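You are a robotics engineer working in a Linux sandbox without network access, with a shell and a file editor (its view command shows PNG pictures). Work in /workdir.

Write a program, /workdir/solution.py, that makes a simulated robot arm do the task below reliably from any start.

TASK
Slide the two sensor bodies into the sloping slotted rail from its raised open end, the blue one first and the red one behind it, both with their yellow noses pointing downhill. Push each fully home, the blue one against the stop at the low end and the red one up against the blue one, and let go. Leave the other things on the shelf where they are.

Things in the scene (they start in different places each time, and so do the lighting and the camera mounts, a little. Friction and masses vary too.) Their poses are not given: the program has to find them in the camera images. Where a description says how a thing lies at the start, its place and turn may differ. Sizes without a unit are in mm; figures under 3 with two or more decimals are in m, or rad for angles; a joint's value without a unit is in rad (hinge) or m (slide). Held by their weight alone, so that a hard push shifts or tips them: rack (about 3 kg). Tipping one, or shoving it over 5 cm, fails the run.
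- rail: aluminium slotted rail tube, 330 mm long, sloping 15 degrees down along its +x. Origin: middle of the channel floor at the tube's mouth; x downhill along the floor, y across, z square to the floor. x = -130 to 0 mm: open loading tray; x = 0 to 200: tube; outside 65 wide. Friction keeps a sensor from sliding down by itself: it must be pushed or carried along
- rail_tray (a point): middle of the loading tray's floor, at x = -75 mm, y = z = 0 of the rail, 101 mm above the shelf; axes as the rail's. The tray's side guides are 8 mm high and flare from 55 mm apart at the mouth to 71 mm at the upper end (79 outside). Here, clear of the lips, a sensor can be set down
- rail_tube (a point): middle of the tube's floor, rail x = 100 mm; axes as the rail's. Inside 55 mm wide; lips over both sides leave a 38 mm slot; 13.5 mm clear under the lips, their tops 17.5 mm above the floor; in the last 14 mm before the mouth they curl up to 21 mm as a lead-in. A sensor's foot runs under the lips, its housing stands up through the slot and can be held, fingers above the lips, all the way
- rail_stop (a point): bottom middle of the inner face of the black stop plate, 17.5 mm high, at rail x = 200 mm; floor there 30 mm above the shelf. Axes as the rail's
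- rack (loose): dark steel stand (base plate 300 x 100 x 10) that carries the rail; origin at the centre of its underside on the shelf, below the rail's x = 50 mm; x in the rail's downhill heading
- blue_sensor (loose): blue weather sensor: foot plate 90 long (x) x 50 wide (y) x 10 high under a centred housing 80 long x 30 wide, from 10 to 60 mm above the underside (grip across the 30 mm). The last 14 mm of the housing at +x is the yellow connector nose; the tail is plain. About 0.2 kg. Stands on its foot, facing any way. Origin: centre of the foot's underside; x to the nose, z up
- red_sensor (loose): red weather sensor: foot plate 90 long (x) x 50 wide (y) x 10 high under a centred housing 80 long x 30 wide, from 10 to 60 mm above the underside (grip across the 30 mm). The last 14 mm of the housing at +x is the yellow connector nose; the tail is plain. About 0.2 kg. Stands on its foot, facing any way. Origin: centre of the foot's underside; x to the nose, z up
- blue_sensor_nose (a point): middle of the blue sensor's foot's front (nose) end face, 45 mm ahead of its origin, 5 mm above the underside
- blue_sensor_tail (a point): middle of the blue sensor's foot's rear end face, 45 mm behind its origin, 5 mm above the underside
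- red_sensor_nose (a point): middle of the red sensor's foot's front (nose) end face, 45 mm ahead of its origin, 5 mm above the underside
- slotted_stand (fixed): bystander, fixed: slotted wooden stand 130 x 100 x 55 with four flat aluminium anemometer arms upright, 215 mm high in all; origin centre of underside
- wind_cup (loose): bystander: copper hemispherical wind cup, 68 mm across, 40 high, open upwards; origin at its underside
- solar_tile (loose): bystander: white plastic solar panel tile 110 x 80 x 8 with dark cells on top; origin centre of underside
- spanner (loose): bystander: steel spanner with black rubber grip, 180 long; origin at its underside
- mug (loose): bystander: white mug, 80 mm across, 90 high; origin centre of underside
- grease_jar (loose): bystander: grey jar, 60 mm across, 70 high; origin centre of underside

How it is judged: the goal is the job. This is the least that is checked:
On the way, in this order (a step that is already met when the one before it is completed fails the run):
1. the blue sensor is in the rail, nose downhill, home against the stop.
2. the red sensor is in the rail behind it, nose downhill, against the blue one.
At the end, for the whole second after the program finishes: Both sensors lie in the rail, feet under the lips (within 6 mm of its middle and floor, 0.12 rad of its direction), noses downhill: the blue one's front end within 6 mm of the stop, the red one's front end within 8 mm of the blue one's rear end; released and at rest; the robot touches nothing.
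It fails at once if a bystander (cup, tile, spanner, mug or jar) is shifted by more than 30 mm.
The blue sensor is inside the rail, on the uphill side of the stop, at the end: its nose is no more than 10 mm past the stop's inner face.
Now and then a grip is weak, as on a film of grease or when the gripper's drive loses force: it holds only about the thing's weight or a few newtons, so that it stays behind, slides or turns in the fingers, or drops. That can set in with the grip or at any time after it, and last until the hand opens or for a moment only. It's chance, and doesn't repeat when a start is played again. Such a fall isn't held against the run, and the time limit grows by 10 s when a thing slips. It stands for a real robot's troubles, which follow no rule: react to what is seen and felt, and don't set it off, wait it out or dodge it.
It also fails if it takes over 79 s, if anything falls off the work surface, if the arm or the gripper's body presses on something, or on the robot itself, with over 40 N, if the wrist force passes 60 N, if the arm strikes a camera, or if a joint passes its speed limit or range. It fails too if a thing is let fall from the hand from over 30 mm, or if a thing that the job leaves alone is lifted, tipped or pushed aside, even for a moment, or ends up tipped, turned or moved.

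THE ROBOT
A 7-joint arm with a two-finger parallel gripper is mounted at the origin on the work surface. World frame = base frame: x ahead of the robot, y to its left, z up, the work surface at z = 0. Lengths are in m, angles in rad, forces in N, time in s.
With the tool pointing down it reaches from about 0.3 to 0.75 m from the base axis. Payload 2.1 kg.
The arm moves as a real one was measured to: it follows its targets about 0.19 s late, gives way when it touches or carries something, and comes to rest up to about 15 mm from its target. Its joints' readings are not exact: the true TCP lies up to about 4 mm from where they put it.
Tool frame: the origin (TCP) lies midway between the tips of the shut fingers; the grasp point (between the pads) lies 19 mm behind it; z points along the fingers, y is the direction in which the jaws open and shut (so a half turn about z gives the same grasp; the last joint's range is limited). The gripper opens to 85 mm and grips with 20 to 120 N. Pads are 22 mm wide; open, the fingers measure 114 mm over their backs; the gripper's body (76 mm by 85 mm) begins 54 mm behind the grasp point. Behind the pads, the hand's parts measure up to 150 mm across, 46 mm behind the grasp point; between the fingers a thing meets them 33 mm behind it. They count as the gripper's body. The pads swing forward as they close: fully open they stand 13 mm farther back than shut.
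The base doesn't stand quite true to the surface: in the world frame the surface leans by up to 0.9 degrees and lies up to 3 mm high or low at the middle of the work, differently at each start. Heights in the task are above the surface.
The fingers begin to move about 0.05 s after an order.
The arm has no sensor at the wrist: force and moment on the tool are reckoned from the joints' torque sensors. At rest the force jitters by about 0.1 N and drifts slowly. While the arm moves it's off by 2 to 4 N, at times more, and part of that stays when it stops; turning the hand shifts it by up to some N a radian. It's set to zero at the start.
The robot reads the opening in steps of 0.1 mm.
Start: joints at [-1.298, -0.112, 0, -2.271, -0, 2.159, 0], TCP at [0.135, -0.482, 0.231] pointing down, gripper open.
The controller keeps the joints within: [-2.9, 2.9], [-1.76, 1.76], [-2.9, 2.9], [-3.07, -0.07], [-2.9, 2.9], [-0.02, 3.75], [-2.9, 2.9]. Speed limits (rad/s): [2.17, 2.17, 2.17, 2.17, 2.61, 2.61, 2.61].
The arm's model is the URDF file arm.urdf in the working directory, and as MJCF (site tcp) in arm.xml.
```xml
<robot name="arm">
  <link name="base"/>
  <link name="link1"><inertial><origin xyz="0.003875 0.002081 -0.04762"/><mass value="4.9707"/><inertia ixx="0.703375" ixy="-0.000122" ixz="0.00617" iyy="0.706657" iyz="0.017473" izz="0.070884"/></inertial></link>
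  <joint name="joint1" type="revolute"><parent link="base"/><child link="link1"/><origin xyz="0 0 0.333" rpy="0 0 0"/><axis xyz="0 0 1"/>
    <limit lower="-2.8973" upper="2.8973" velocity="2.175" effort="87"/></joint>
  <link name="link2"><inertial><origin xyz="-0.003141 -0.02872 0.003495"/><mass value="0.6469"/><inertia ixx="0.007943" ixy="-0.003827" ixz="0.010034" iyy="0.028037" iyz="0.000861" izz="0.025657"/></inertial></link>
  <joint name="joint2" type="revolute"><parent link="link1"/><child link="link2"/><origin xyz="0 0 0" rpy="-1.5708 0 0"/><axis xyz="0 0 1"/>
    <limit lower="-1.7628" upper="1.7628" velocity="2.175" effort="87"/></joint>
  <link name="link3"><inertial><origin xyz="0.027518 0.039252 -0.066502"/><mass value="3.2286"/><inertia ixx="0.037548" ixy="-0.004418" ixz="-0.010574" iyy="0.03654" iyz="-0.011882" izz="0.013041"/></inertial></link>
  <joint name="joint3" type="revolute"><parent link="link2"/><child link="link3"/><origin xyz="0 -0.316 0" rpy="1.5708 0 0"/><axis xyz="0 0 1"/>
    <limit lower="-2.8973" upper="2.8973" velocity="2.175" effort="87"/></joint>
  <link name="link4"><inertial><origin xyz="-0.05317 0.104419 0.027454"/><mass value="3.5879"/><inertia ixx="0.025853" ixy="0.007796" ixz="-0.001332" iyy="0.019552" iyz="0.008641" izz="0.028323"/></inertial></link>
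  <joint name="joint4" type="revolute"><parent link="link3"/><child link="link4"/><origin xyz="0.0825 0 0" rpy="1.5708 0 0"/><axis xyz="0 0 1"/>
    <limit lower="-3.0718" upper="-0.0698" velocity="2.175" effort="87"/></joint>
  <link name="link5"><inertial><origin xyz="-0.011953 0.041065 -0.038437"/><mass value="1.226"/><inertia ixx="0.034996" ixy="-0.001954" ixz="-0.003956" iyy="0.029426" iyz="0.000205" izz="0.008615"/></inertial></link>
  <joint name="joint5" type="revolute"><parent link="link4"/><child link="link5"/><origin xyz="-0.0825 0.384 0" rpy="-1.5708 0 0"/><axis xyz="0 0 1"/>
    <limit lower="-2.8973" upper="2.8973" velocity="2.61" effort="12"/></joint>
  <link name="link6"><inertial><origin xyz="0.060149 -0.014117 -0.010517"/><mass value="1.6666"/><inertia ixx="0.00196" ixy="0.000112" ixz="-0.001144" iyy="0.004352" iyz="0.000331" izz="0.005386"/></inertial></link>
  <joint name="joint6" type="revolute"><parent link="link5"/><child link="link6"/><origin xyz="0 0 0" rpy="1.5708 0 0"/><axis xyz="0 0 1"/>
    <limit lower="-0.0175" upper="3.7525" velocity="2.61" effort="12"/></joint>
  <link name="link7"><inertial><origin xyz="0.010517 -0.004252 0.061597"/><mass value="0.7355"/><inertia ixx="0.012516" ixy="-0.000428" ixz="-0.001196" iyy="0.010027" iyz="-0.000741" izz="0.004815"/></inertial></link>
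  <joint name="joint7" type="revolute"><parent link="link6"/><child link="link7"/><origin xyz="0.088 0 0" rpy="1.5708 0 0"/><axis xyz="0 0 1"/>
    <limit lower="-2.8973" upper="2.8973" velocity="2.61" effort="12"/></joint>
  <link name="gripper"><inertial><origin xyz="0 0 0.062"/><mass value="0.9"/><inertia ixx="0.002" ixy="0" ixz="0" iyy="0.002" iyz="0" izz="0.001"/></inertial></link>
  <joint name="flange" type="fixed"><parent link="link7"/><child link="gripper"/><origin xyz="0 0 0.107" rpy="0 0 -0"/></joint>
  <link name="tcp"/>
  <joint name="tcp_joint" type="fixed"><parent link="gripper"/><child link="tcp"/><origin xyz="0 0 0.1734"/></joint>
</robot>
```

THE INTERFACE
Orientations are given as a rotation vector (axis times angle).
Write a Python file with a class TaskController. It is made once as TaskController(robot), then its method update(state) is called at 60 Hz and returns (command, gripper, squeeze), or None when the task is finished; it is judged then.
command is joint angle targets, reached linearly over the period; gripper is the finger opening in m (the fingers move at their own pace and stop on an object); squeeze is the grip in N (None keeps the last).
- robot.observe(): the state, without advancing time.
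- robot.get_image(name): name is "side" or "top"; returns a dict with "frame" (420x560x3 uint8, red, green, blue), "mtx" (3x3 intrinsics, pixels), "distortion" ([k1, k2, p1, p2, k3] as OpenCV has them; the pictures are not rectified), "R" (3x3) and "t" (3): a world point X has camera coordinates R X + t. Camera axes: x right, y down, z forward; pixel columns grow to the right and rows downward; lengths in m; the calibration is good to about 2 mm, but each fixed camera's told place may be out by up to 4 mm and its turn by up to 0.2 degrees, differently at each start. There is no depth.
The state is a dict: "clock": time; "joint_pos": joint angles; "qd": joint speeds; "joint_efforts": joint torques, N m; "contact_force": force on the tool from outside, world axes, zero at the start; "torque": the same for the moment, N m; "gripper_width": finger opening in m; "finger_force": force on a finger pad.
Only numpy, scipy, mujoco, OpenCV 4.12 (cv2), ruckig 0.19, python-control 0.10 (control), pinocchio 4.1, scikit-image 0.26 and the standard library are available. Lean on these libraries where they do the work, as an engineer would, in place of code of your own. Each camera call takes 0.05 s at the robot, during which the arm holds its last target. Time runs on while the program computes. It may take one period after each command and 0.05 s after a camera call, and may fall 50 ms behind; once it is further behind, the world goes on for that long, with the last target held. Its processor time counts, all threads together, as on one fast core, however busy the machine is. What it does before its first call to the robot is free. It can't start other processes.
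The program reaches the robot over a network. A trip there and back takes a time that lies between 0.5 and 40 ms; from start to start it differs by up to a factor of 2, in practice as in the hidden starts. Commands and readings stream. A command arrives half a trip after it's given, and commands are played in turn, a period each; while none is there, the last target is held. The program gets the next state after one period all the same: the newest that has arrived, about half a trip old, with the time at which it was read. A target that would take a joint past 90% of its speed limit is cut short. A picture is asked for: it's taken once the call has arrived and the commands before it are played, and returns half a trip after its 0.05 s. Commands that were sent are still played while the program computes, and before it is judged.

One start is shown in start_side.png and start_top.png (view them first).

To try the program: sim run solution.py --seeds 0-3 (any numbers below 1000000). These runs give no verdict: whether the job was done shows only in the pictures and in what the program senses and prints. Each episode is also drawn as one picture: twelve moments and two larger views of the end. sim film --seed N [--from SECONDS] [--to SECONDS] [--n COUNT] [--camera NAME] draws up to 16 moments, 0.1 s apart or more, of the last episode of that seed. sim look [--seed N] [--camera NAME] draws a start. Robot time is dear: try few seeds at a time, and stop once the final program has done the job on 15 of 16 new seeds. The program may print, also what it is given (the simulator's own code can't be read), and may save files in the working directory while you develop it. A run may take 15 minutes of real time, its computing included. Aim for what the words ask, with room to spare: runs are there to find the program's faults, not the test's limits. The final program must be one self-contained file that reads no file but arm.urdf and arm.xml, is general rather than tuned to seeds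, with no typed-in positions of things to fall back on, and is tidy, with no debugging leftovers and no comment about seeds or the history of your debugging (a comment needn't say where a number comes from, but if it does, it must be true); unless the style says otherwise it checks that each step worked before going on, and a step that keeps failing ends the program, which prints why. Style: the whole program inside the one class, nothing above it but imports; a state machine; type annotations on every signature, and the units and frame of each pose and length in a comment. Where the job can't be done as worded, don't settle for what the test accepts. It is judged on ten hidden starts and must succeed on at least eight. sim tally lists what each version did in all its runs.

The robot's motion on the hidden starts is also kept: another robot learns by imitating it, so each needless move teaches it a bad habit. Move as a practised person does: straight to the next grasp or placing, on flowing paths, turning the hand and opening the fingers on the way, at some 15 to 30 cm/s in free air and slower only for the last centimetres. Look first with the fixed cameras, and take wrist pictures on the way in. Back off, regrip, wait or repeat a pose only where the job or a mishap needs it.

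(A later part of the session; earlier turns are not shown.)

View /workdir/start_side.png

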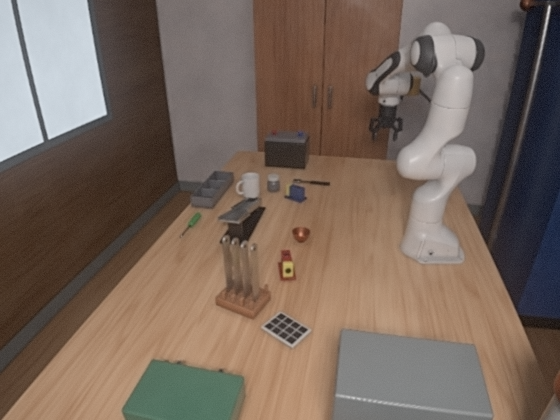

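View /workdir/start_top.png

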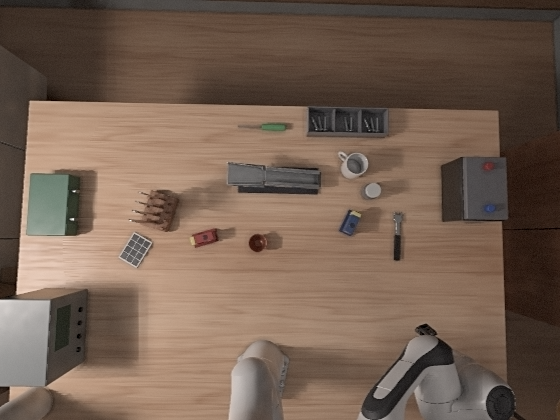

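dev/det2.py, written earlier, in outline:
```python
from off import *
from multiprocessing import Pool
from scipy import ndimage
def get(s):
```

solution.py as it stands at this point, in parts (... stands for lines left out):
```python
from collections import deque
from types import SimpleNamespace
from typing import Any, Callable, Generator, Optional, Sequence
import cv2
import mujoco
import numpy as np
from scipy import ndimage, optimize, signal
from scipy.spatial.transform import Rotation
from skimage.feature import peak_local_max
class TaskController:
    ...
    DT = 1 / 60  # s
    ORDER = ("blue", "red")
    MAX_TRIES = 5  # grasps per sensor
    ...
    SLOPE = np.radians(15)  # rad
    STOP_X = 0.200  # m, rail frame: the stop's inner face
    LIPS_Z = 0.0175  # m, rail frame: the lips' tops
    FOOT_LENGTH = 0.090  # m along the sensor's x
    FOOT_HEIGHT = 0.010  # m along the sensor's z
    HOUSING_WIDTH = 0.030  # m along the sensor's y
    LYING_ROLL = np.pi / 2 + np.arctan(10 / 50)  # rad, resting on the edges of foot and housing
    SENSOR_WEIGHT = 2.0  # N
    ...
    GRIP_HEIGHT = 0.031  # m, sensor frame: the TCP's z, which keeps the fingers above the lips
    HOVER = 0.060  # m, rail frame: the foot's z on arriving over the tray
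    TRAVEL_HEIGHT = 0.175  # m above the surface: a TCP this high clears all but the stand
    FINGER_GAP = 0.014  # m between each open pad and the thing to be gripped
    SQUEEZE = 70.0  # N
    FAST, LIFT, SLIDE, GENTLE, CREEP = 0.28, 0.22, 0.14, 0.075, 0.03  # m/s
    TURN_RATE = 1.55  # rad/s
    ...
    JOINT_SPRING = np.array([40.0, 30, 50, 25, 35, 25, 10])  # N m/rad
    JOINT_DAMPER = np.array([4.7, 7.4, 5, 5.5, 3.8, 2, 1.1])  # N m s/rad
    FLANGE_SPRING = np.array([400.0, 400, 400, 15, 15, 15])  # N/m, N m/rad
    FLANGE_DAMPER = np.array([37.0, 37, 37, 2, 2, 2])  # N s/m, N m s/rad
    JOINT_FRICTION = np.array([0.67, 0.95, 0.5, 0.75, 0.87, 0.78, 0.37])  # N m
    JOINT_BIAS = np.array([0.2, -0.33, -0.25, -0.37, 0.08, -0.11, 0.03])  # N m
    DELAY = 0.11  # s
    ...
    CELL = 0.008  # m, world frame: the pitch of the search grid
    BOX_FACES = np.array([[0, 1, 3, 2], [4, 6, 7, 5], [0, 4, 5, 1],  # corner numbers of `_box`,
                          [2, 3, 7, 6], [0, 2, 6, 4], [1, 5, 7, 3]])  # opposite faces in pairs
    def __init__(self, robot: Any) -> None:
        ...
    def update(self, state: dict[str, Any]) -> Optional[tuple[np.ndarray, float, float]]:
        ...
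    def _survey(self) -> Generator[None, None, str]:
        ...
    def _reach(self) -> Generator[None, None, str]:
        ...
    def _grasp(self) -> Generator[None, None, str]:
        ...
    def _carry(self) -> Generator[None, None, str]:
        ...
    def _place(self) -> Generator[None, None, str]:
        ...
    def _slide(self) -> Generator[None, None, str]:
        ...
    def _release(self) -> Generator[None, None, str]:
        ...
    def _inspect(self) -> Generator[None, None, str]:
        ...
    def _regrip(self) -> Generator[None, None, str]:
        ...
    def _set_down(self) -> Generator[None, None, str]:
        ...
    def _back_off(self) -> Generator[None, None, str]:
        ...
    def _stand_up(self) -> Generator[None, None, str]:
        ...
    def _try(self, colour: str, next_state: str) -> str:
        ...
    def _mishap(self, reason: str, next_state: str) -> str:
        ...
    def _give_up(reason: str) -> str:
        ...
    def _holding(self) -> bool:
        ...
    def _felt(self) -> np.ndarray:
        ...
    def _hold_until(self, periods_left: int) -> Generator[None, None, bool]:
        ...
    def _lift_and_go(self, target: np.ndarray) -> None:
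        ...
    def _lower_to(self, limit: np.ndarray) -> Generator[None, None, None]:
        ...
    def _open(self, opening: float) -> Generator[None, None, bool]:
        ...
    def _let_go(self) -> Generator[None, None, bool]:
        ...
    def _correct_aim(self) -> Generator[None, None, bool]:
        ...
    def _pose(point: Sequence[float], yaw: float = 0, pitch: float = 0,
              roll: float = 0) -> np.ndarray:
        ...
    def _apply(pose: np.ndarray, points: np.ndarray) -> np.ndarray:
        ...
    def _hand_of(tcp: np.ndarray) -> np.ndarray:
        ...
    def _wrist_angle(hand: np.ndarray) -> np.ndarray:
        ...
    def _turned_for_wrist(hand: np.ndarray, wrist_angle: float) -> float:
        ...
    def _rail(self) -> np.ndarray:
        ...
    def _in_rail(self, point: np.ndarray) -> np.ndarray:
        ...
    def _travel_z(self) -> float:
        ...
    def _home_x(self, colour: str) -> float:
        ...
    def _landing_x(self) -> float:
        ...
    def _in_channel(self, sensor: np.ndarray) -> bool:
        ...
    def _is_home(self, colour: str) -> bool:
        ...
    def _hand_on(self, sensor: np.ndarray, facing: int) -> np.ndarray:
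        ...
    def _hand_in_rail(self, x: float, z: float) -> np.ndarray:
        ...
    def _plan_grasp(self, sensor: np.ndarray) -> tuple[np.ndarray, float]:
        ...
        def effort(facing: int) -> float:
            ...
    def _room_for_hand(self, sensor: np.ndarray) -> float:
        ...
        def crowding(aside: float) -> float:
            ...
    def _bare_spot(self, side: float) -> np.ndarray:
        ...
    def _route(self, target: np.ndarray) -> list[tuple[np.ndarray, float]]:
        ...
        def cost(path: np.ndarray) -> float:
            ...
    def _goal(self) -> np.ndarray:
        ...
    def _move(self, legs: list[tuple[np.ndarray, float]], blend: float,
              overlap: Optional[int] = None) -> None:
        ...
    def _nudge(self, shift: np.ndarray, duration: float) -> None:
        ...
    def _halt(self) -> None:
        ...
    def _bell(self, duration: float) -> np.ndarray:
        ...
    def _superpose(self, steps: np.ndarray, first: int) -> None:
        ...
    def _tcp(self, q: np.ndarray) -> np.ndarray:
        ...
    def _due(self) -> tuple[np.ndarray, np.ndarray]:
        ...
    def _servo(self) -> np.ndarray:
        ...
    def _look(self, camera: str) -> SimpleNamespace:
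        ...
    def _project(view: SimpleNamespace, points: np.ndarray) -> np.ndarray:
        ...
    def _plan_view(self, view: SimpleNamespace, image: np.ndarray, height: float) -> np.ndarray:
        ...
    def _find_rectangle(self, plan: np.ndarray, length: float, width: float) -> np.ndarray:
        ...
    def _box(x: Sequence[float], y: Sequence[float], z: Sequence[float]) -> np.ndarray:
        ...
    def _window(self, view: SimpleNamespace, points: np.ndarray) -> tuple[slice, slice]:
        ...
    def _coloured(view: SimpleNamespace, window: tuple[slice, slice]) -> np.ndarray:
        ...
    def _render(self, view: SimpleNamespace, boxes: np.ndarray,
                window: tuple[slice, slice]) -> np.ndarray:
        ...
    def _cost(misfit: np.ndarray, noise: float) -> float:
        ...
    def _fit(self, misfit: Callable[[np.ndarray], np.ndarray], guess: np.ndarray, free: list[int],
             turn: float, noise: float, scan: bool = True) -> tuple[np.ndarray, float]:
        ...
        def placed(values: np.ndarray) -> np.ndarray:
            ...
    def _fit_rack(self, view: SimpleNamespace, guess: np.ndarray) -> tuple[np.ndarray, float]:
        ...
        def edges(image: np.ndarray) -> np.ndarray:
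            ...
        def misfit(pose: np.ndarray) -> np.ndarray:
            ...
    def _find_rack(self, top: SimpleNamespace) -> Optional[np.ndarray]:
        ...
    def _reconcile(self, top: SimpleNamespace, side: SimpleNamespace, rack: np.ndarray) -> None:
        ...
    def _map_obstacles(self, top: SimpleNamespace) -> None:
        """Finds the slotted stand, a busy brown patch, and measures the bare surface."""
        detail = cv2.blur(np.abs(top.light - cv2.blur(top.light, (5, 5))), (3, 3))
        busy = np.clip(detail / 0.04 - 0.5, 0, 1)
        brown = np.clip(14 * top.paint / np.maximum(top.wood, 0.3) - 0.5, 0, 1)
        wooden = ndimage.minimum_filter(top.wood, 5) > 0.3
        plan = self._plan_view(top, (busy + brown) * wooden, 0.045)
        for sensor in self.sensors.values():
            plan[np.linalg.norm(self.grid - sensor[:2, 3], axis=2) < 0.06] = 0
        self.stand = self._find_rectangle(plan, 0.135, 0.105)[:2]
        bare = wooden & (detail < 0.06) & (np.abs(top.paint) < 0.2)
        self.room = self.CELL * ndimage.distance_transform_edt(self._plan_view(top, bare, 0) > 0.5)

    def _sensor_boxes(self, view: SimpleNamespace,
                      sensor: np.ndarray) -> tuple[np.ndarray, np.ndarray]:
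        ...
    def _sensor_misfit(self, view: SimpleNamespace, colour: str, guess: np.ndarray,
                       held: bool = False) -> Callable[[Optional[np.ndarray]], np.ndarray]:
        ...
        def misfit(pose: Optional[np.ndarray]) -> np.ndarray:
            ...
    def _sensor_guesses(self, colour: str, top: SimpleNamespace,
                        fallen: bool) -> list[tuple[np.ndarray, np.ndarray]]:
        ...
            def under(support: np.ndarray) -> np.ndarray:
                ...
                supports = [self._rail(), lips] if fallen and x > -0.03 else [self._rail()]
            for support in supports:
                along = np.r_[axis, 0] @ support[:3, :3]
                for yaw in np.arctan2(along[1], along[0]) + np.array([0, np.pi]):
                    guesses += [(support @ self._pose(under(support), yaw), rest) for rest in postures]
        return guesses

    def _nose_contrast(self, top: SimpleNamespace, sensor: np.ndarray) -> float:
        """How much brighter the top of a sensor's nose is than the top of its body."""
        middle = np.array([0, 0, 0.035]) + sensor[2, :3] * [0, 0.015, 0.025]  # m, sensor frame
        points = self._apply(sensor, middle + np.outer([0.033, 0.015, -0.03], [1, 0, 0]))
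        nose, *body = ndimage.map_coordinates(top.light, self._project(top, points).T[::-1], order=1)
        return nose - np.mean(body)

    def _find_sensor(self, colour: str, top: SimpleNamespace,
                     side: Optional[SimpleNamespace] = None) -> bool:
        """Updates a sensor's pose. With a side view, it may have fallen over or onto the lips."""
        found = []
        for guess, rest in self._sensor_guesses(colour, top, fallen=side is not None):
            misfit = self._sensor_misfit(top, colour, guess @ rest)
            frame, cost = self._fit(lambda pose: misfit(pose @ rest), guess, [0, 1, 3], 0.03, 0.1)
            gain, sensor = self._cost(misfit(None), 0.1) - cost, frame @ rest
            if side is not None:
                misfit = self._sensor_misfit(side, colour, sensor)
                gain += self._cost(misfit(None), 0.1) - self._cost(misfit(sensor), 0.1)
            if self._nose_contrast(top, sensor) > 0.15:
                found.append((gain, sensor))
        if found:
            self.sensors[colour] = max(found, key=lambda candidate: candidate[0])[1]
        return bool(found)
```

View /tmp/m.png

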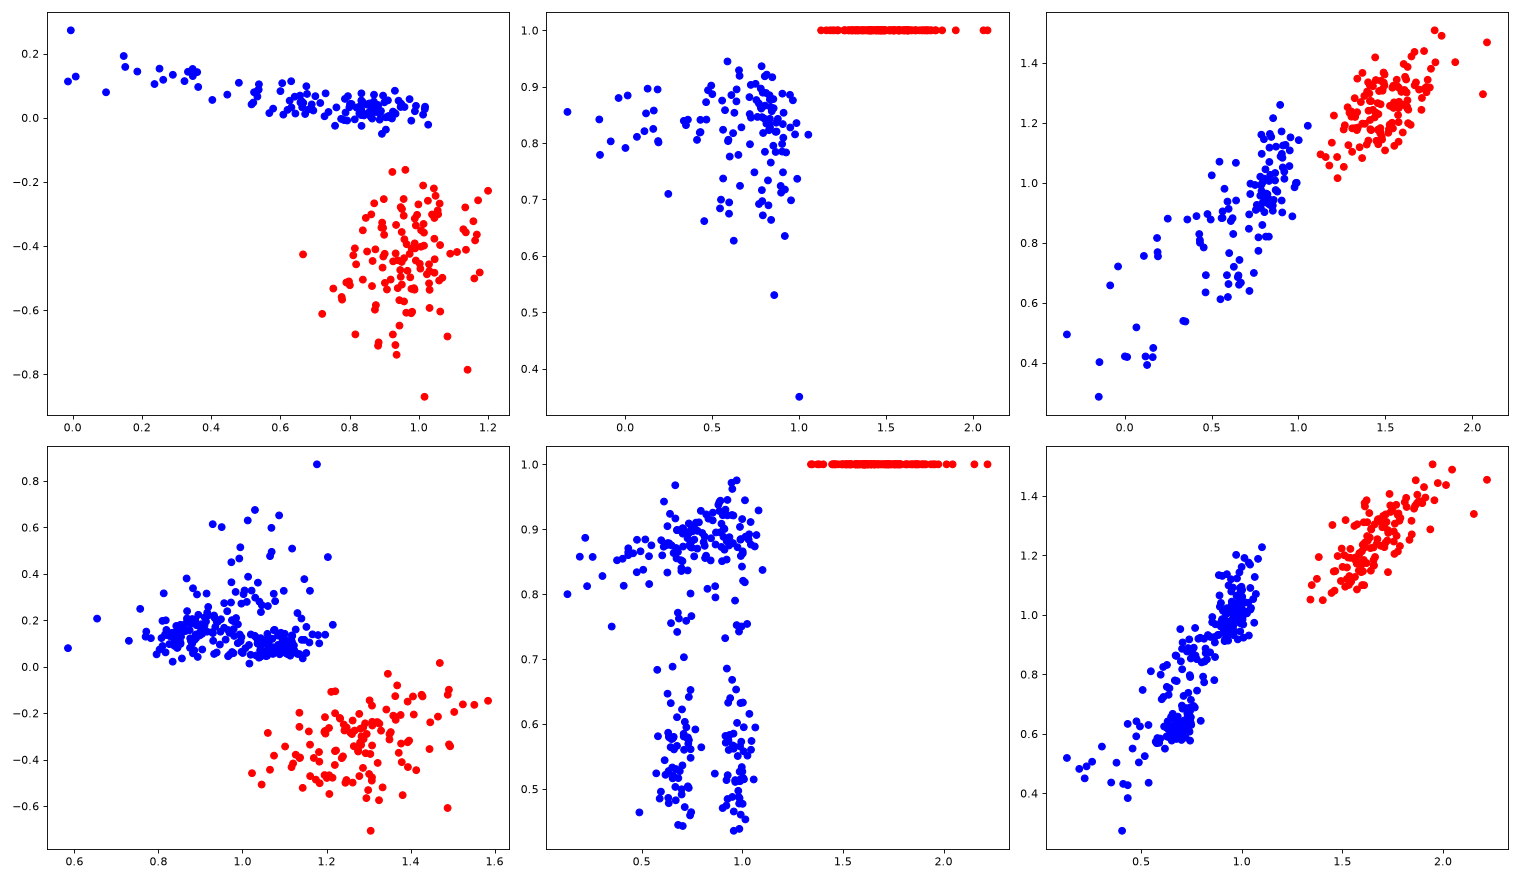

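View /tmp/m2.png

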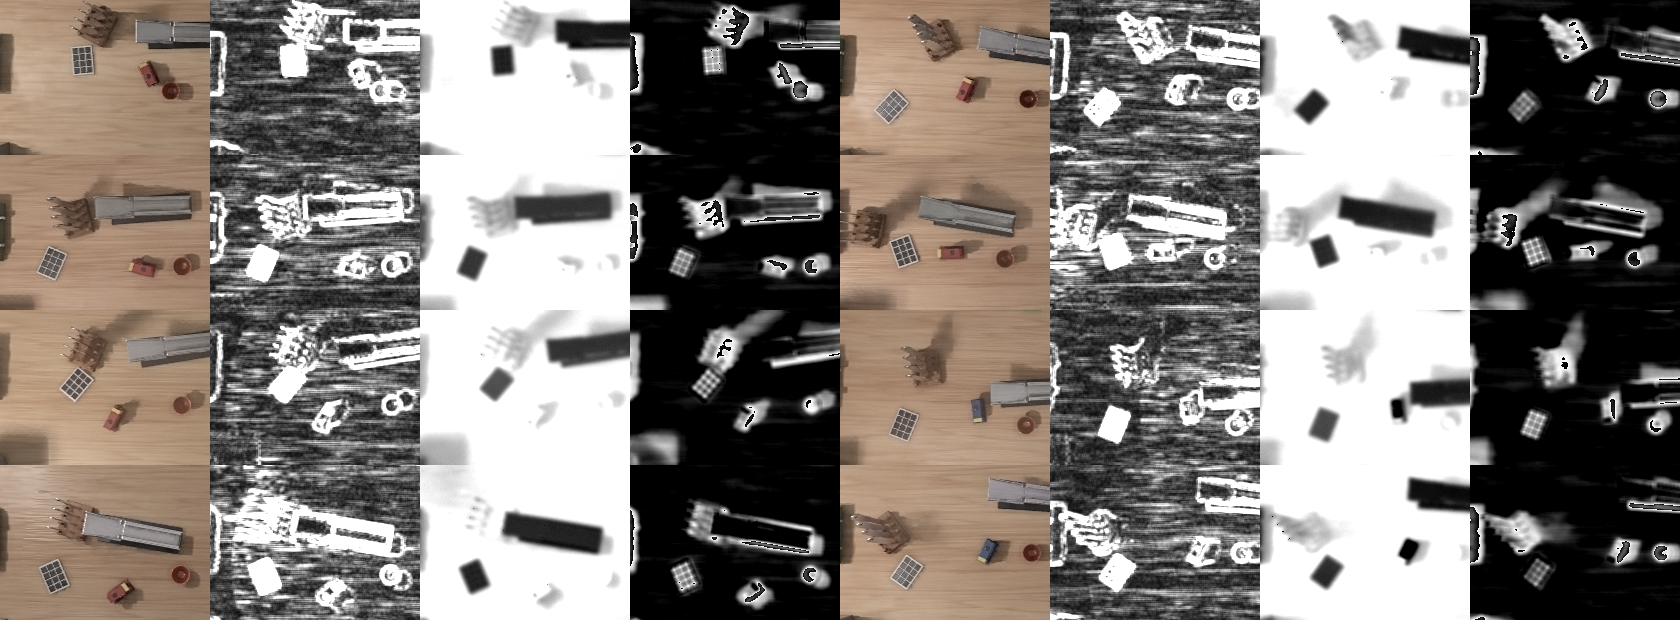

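```bash
cd /workdir; python3 - <<'E'
s=open('solution.py').read()
def rep(a,b):
    global s
    assert s.count(a)==1,(s.count(a),a); s=s.replace(a,b)
def between(a,b,new):
    global s
    i=s.index(a); j=s.index(b,i); s=s[:i]+new+s[j:]
between("    def _nose_contrast","    def _find_sensor",'''    def _yellowness(self, top: SimpleNamespace, sensor: np.ndarray) -> float:
        """How yellow the picture is where a sensor's pose puts its nose; bare wood gives one."""
        nose = np.array([0.034, 0, 0.035]) + sensor[2, :3] * [0, 0.015, 0.025]  # m, sensor frame
        pixel = self._project(top, self._apply(sensor, nose[None])).T[::-1]
        return float(ndimage.map_coordinates(top.wood - 2 * top.paint, pixel, order=1)[0])

''')
rep("""            if self._nose_contrast(top, sensor) > 0.15:
                found.append((gain, sensor))
""","""            yellowness = self._yellowness(top, sensor)
            if yellowness > 1.1:
                found.append((gain * min(yellowness, 1.4), sensor))
""")
rep("""        busy = np.clip(detail / 0.04 - 0.5, 0, 1)
""","""        busy = np.clip(detail / 0.025 - 1.2, 0, 1) * (cv2.blur(top.light, (5, 5)) < 0.95)
""")
rep("(busy + brown) * wooden, 0.045","np.maximum(busy, brown) * wooden, 0.04")
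rep("ndimage.minimum_filter(top.wood, 5) > 0.3","ndimage.minimum_filter(top.wood, 3) > 0.45")
open('solution.py','w').write(s)
s=open('dev/det.py').read().replace('_nose_contrast','_yellowness'); open('dev/det.py','w').write(s)
E
cd dev; OMP_NUM_THREADS=1 python3 det.py | head -13
```

View /tmp/m.png

View /tmp/m2.png

```text
rack [(153, 0.54), (151, 0.56), (155, 0.56), (121, 0.78), (197, 0.79), (2, 0.79)]
rackmargin [(151, 0.18), (168, 0.21), (132, 0.22), (165, 0.39), (9, 0.4), (175, 0.42)]
bgain [(190, 31.74), (120, 32.17), (149, 38.71), (142, 149.24), (1, 149.62), (189, 156.53)]
bnose [(155, 1.32), (186, 1.34), (147, 1.47), (174, 2.58), (187, 2.78), (154, 2.89)]
bratio [(190, 0.35), (100, 0.53), (154, 0.63), (186, 0.93), (128, 0.94), (133, 0.94)]
bothernose [(142, -0.56), (194, -0.26), (189, -0.25), (168, 0.98), (174, 0.99), (191, 1.04)]
bn [(0, 2.0), (1, 2.0), (2, 2.0), (197, 2.0), (198, 2.0), (199, 2.0)]
rgain [(169, 101.31), (165, 114.23), (158, 119.83), (157, 311.59), (187, 329.42), (154, 344.57)]
rnose [(185, 1.49), (188, 1.49), (186, 1.5), (178, 2.57), (130, 2.8), (154, 2.87)]
rratio [(0, 0.75), (130, 0.79), (18, 0.8), (115, 0.97), (141, 0.97), (186, 0.98)]
rothernose [(173, -0.33), (164, -0.05), (19, 0.1), (168, 1.03), (138, 1.03), (121, 1.08)]
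rn [(3, 2.0), (2, 2.0), (5, 2.0), (194, 4.0), (193, 4.0), (199, 4.0)]
t [(173, 0.37), (107, 0.4), (113, 0.42), (16, 0.84), (136, 0.86), (134, 0.96)]
```

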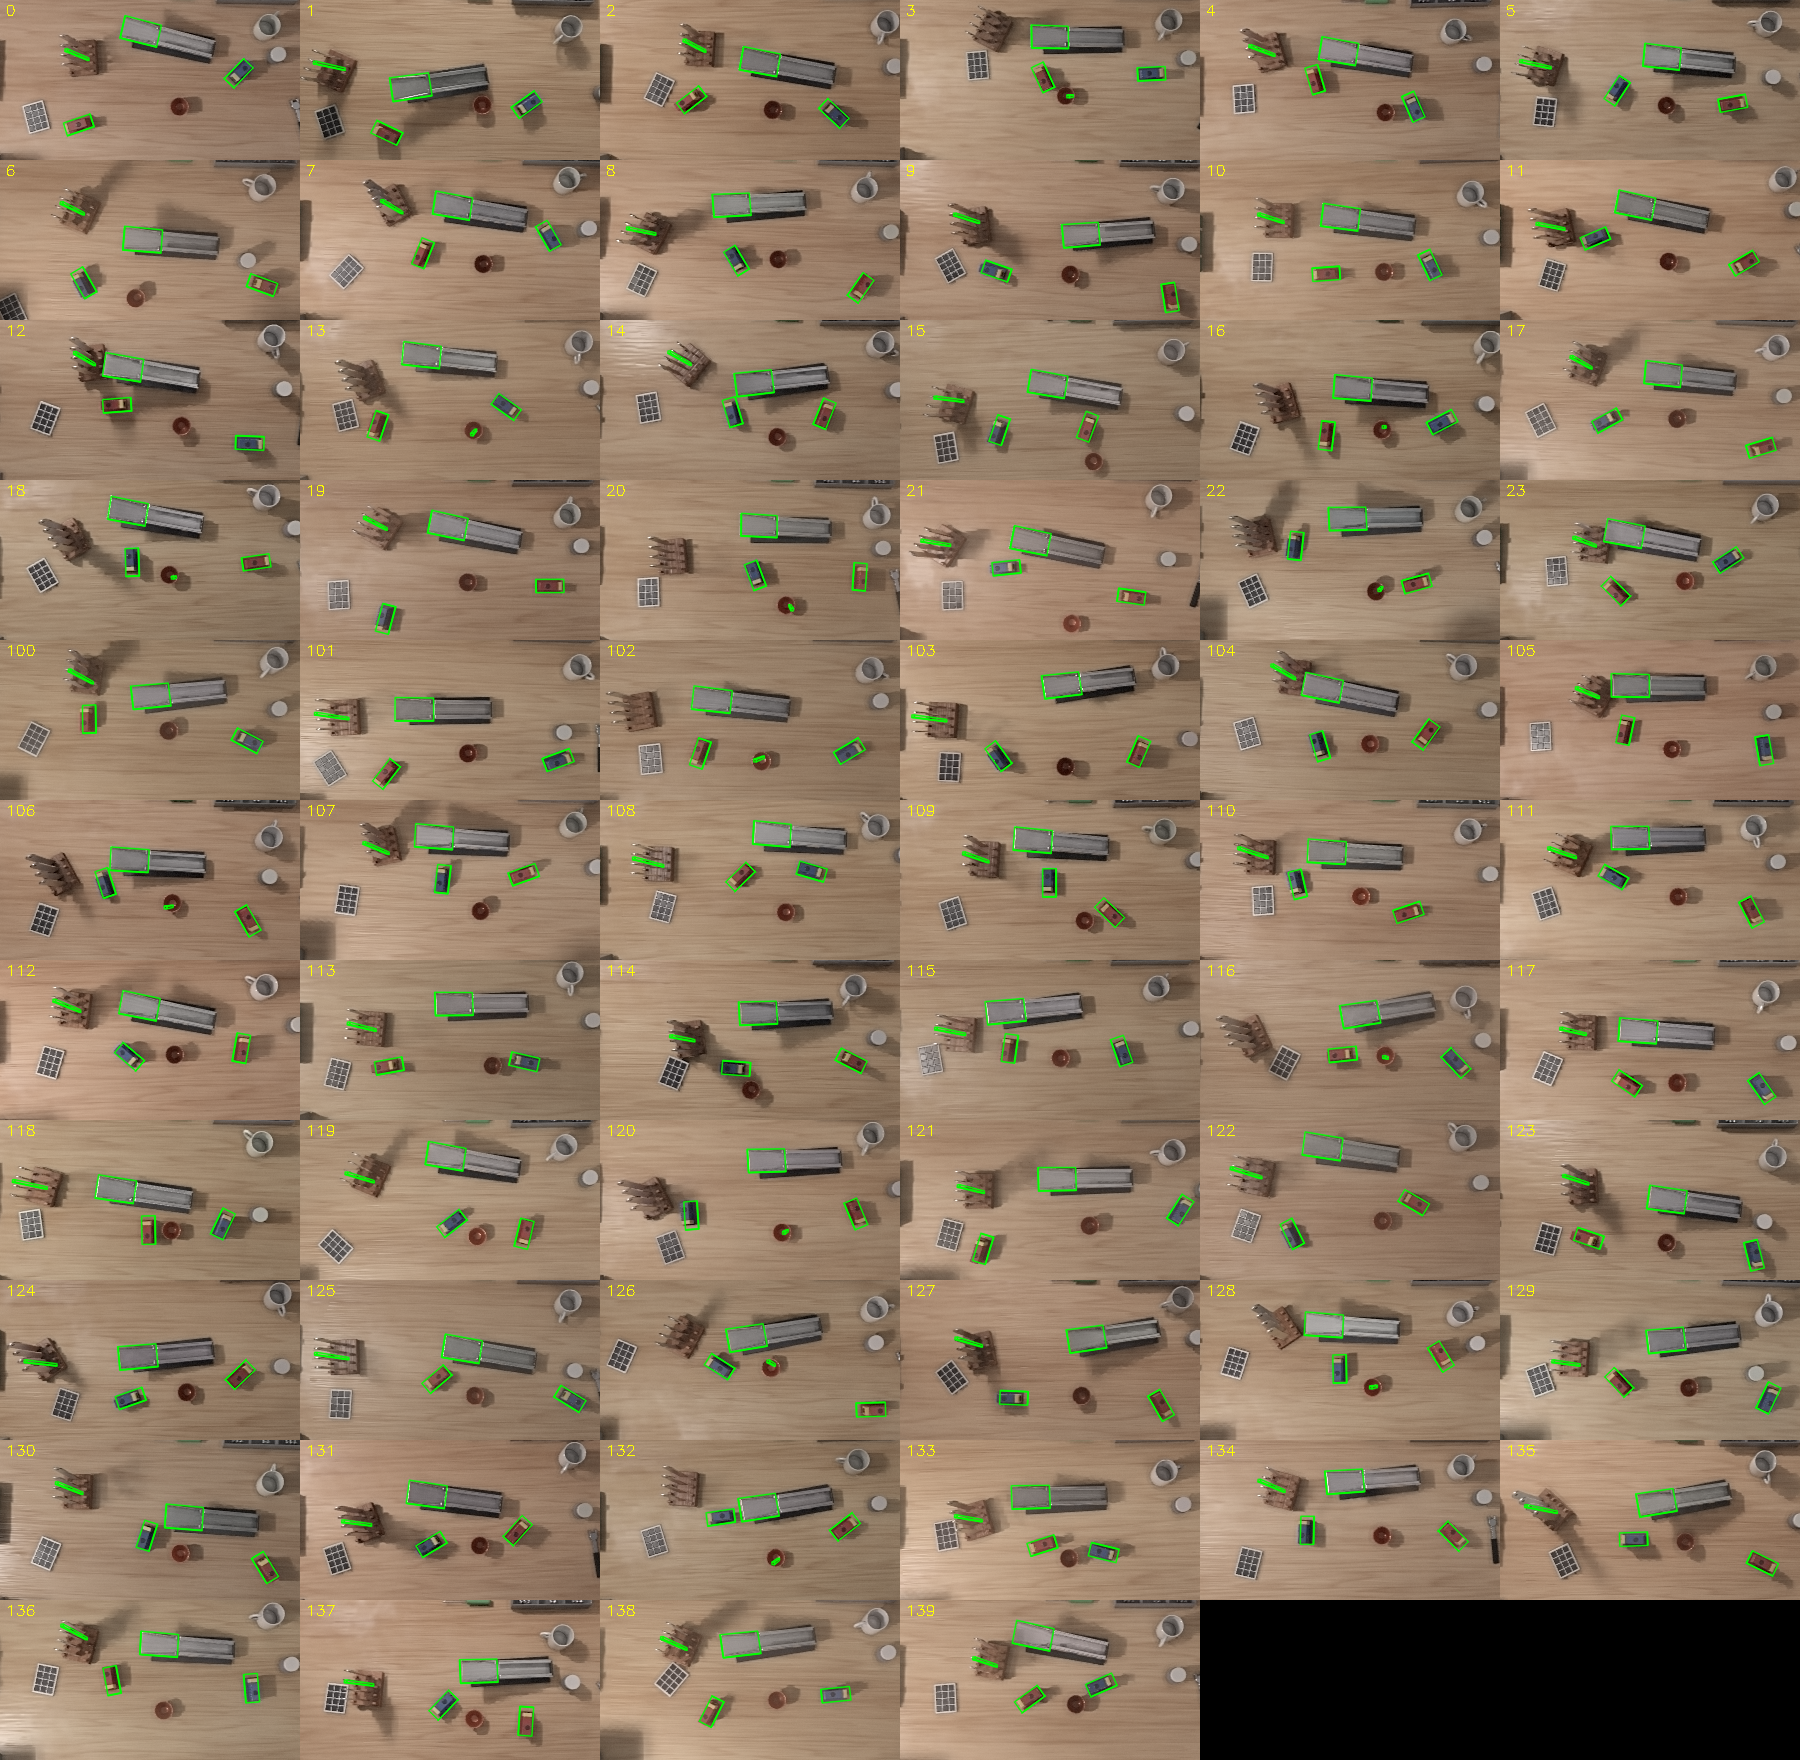

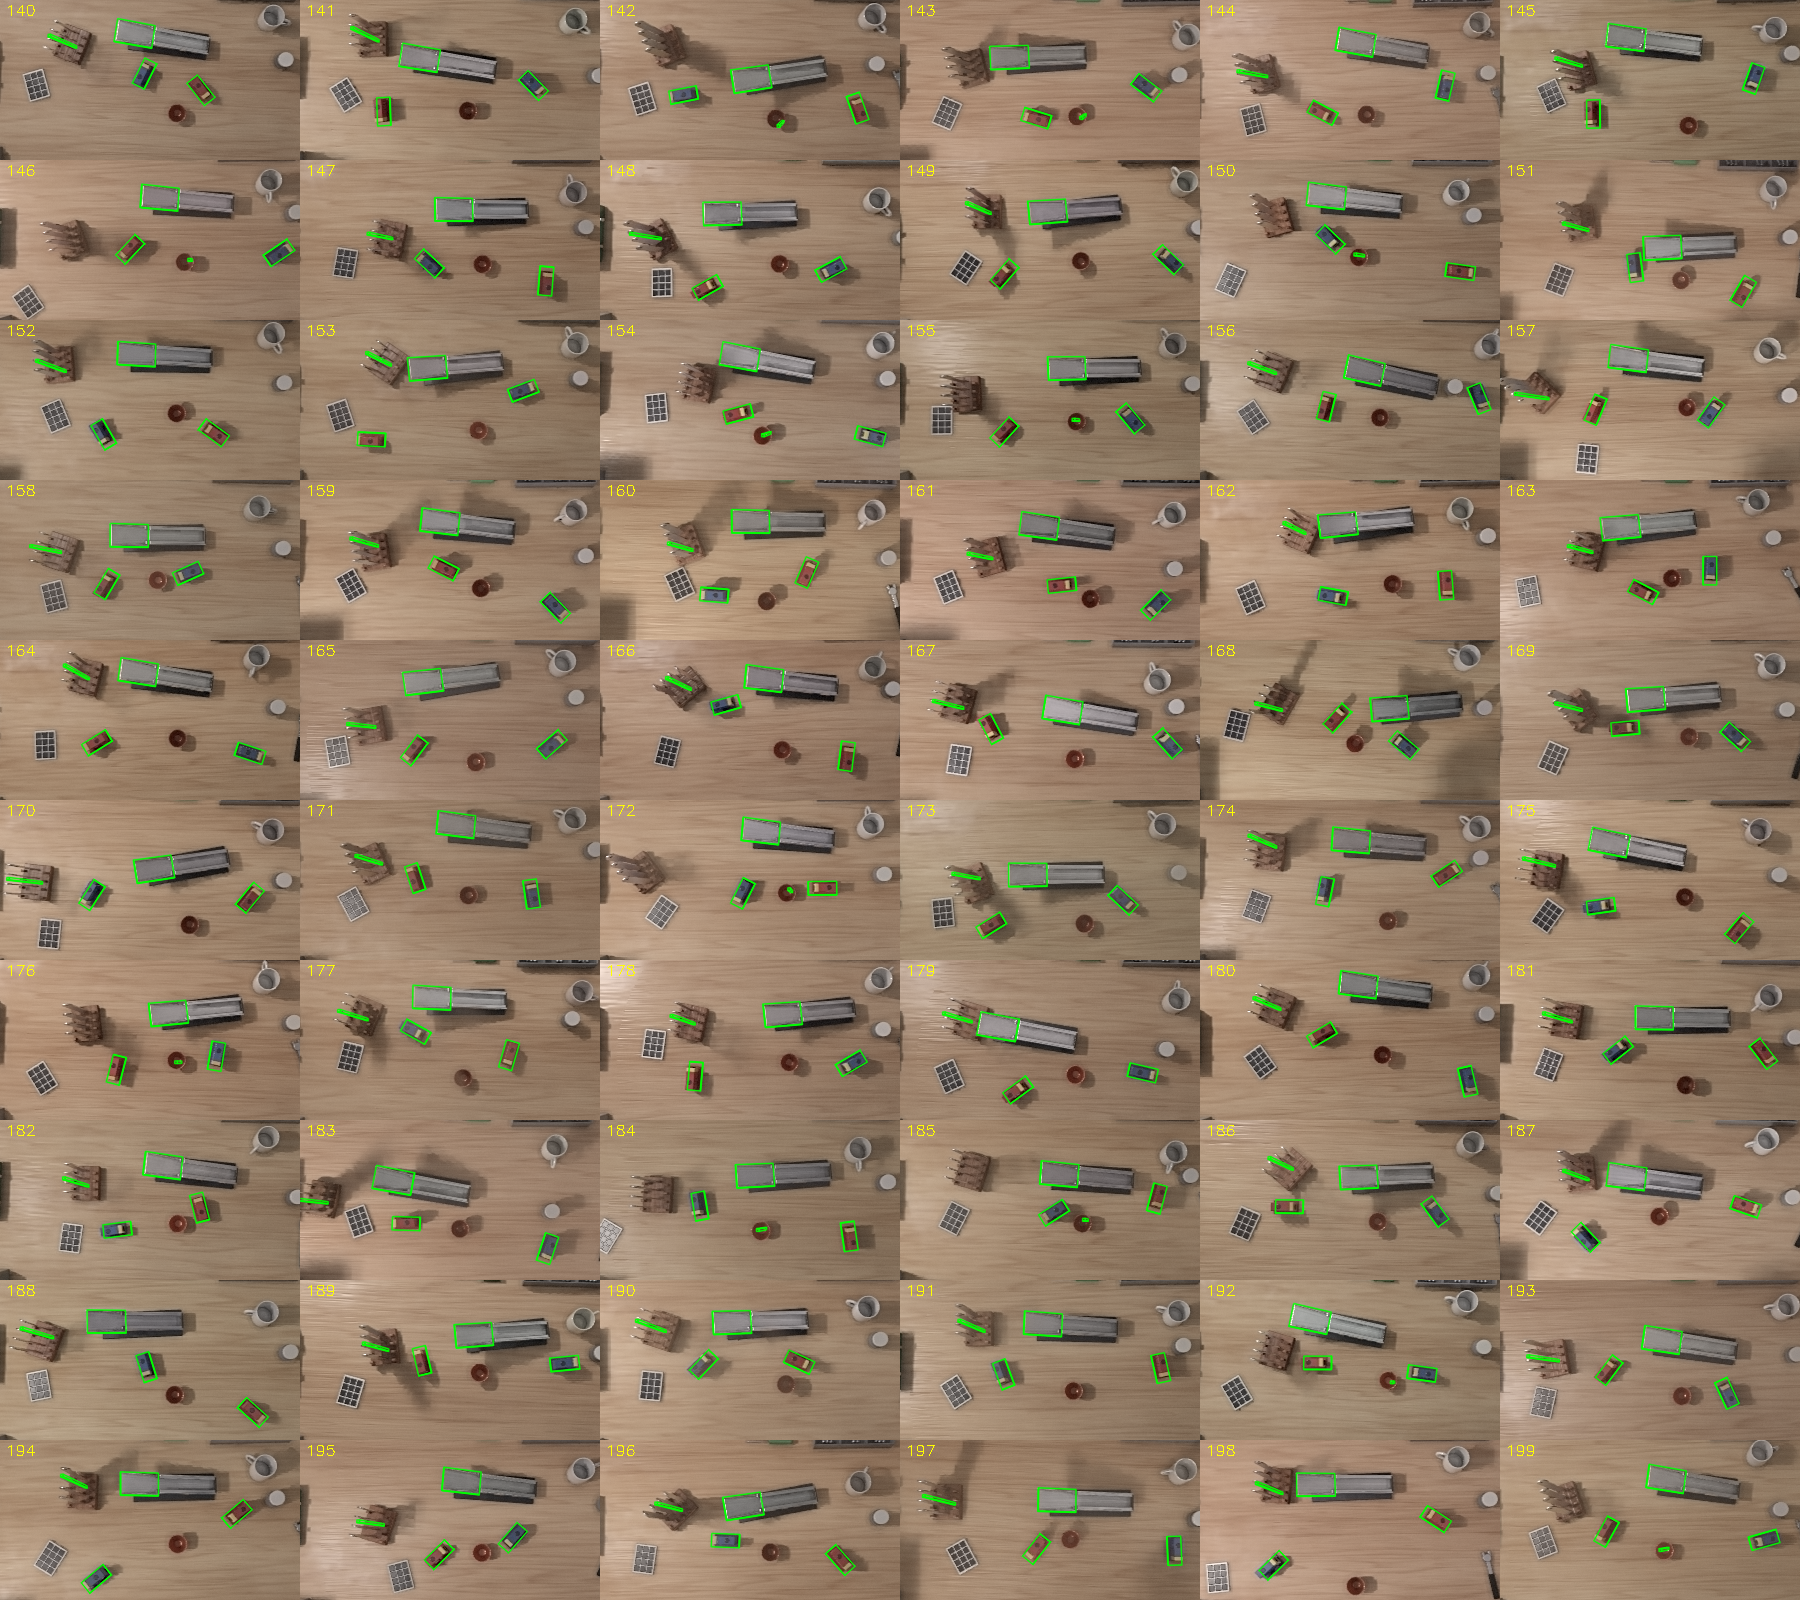

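```bash
cd /workdir/dev; cat > st2.py <<'E'
from det2 import *
out=[]
for s in (3,22,16,185,142,172):
    d=get(s); c=TC(Fake(d)); top=c._look('top'); [c._find_sensor(n,top) for n in c.ORDER]; P=[]; o=c._find_rectangle
    c._find_rectangle=lambda p,*a:(P.append(p),o(p,*a))[1]; c._map_obstacles(top)
    g=lambda x:np.repeat(np.clip(x*255,0,255)[::-1,::-1,None],3,2).astype(np.uint8)
    out.append(cv2.resize(np.hstack([g(c._plan_view(top,top.light,.04)/1.5),g(P[0]),g(c._plan_view(top,top.wood,.04)),g(c.room*8)]),None,fx=2.8,fy=2.8))
grid(out,1)
E
python3 st2.py
```

View /tmp/m.png

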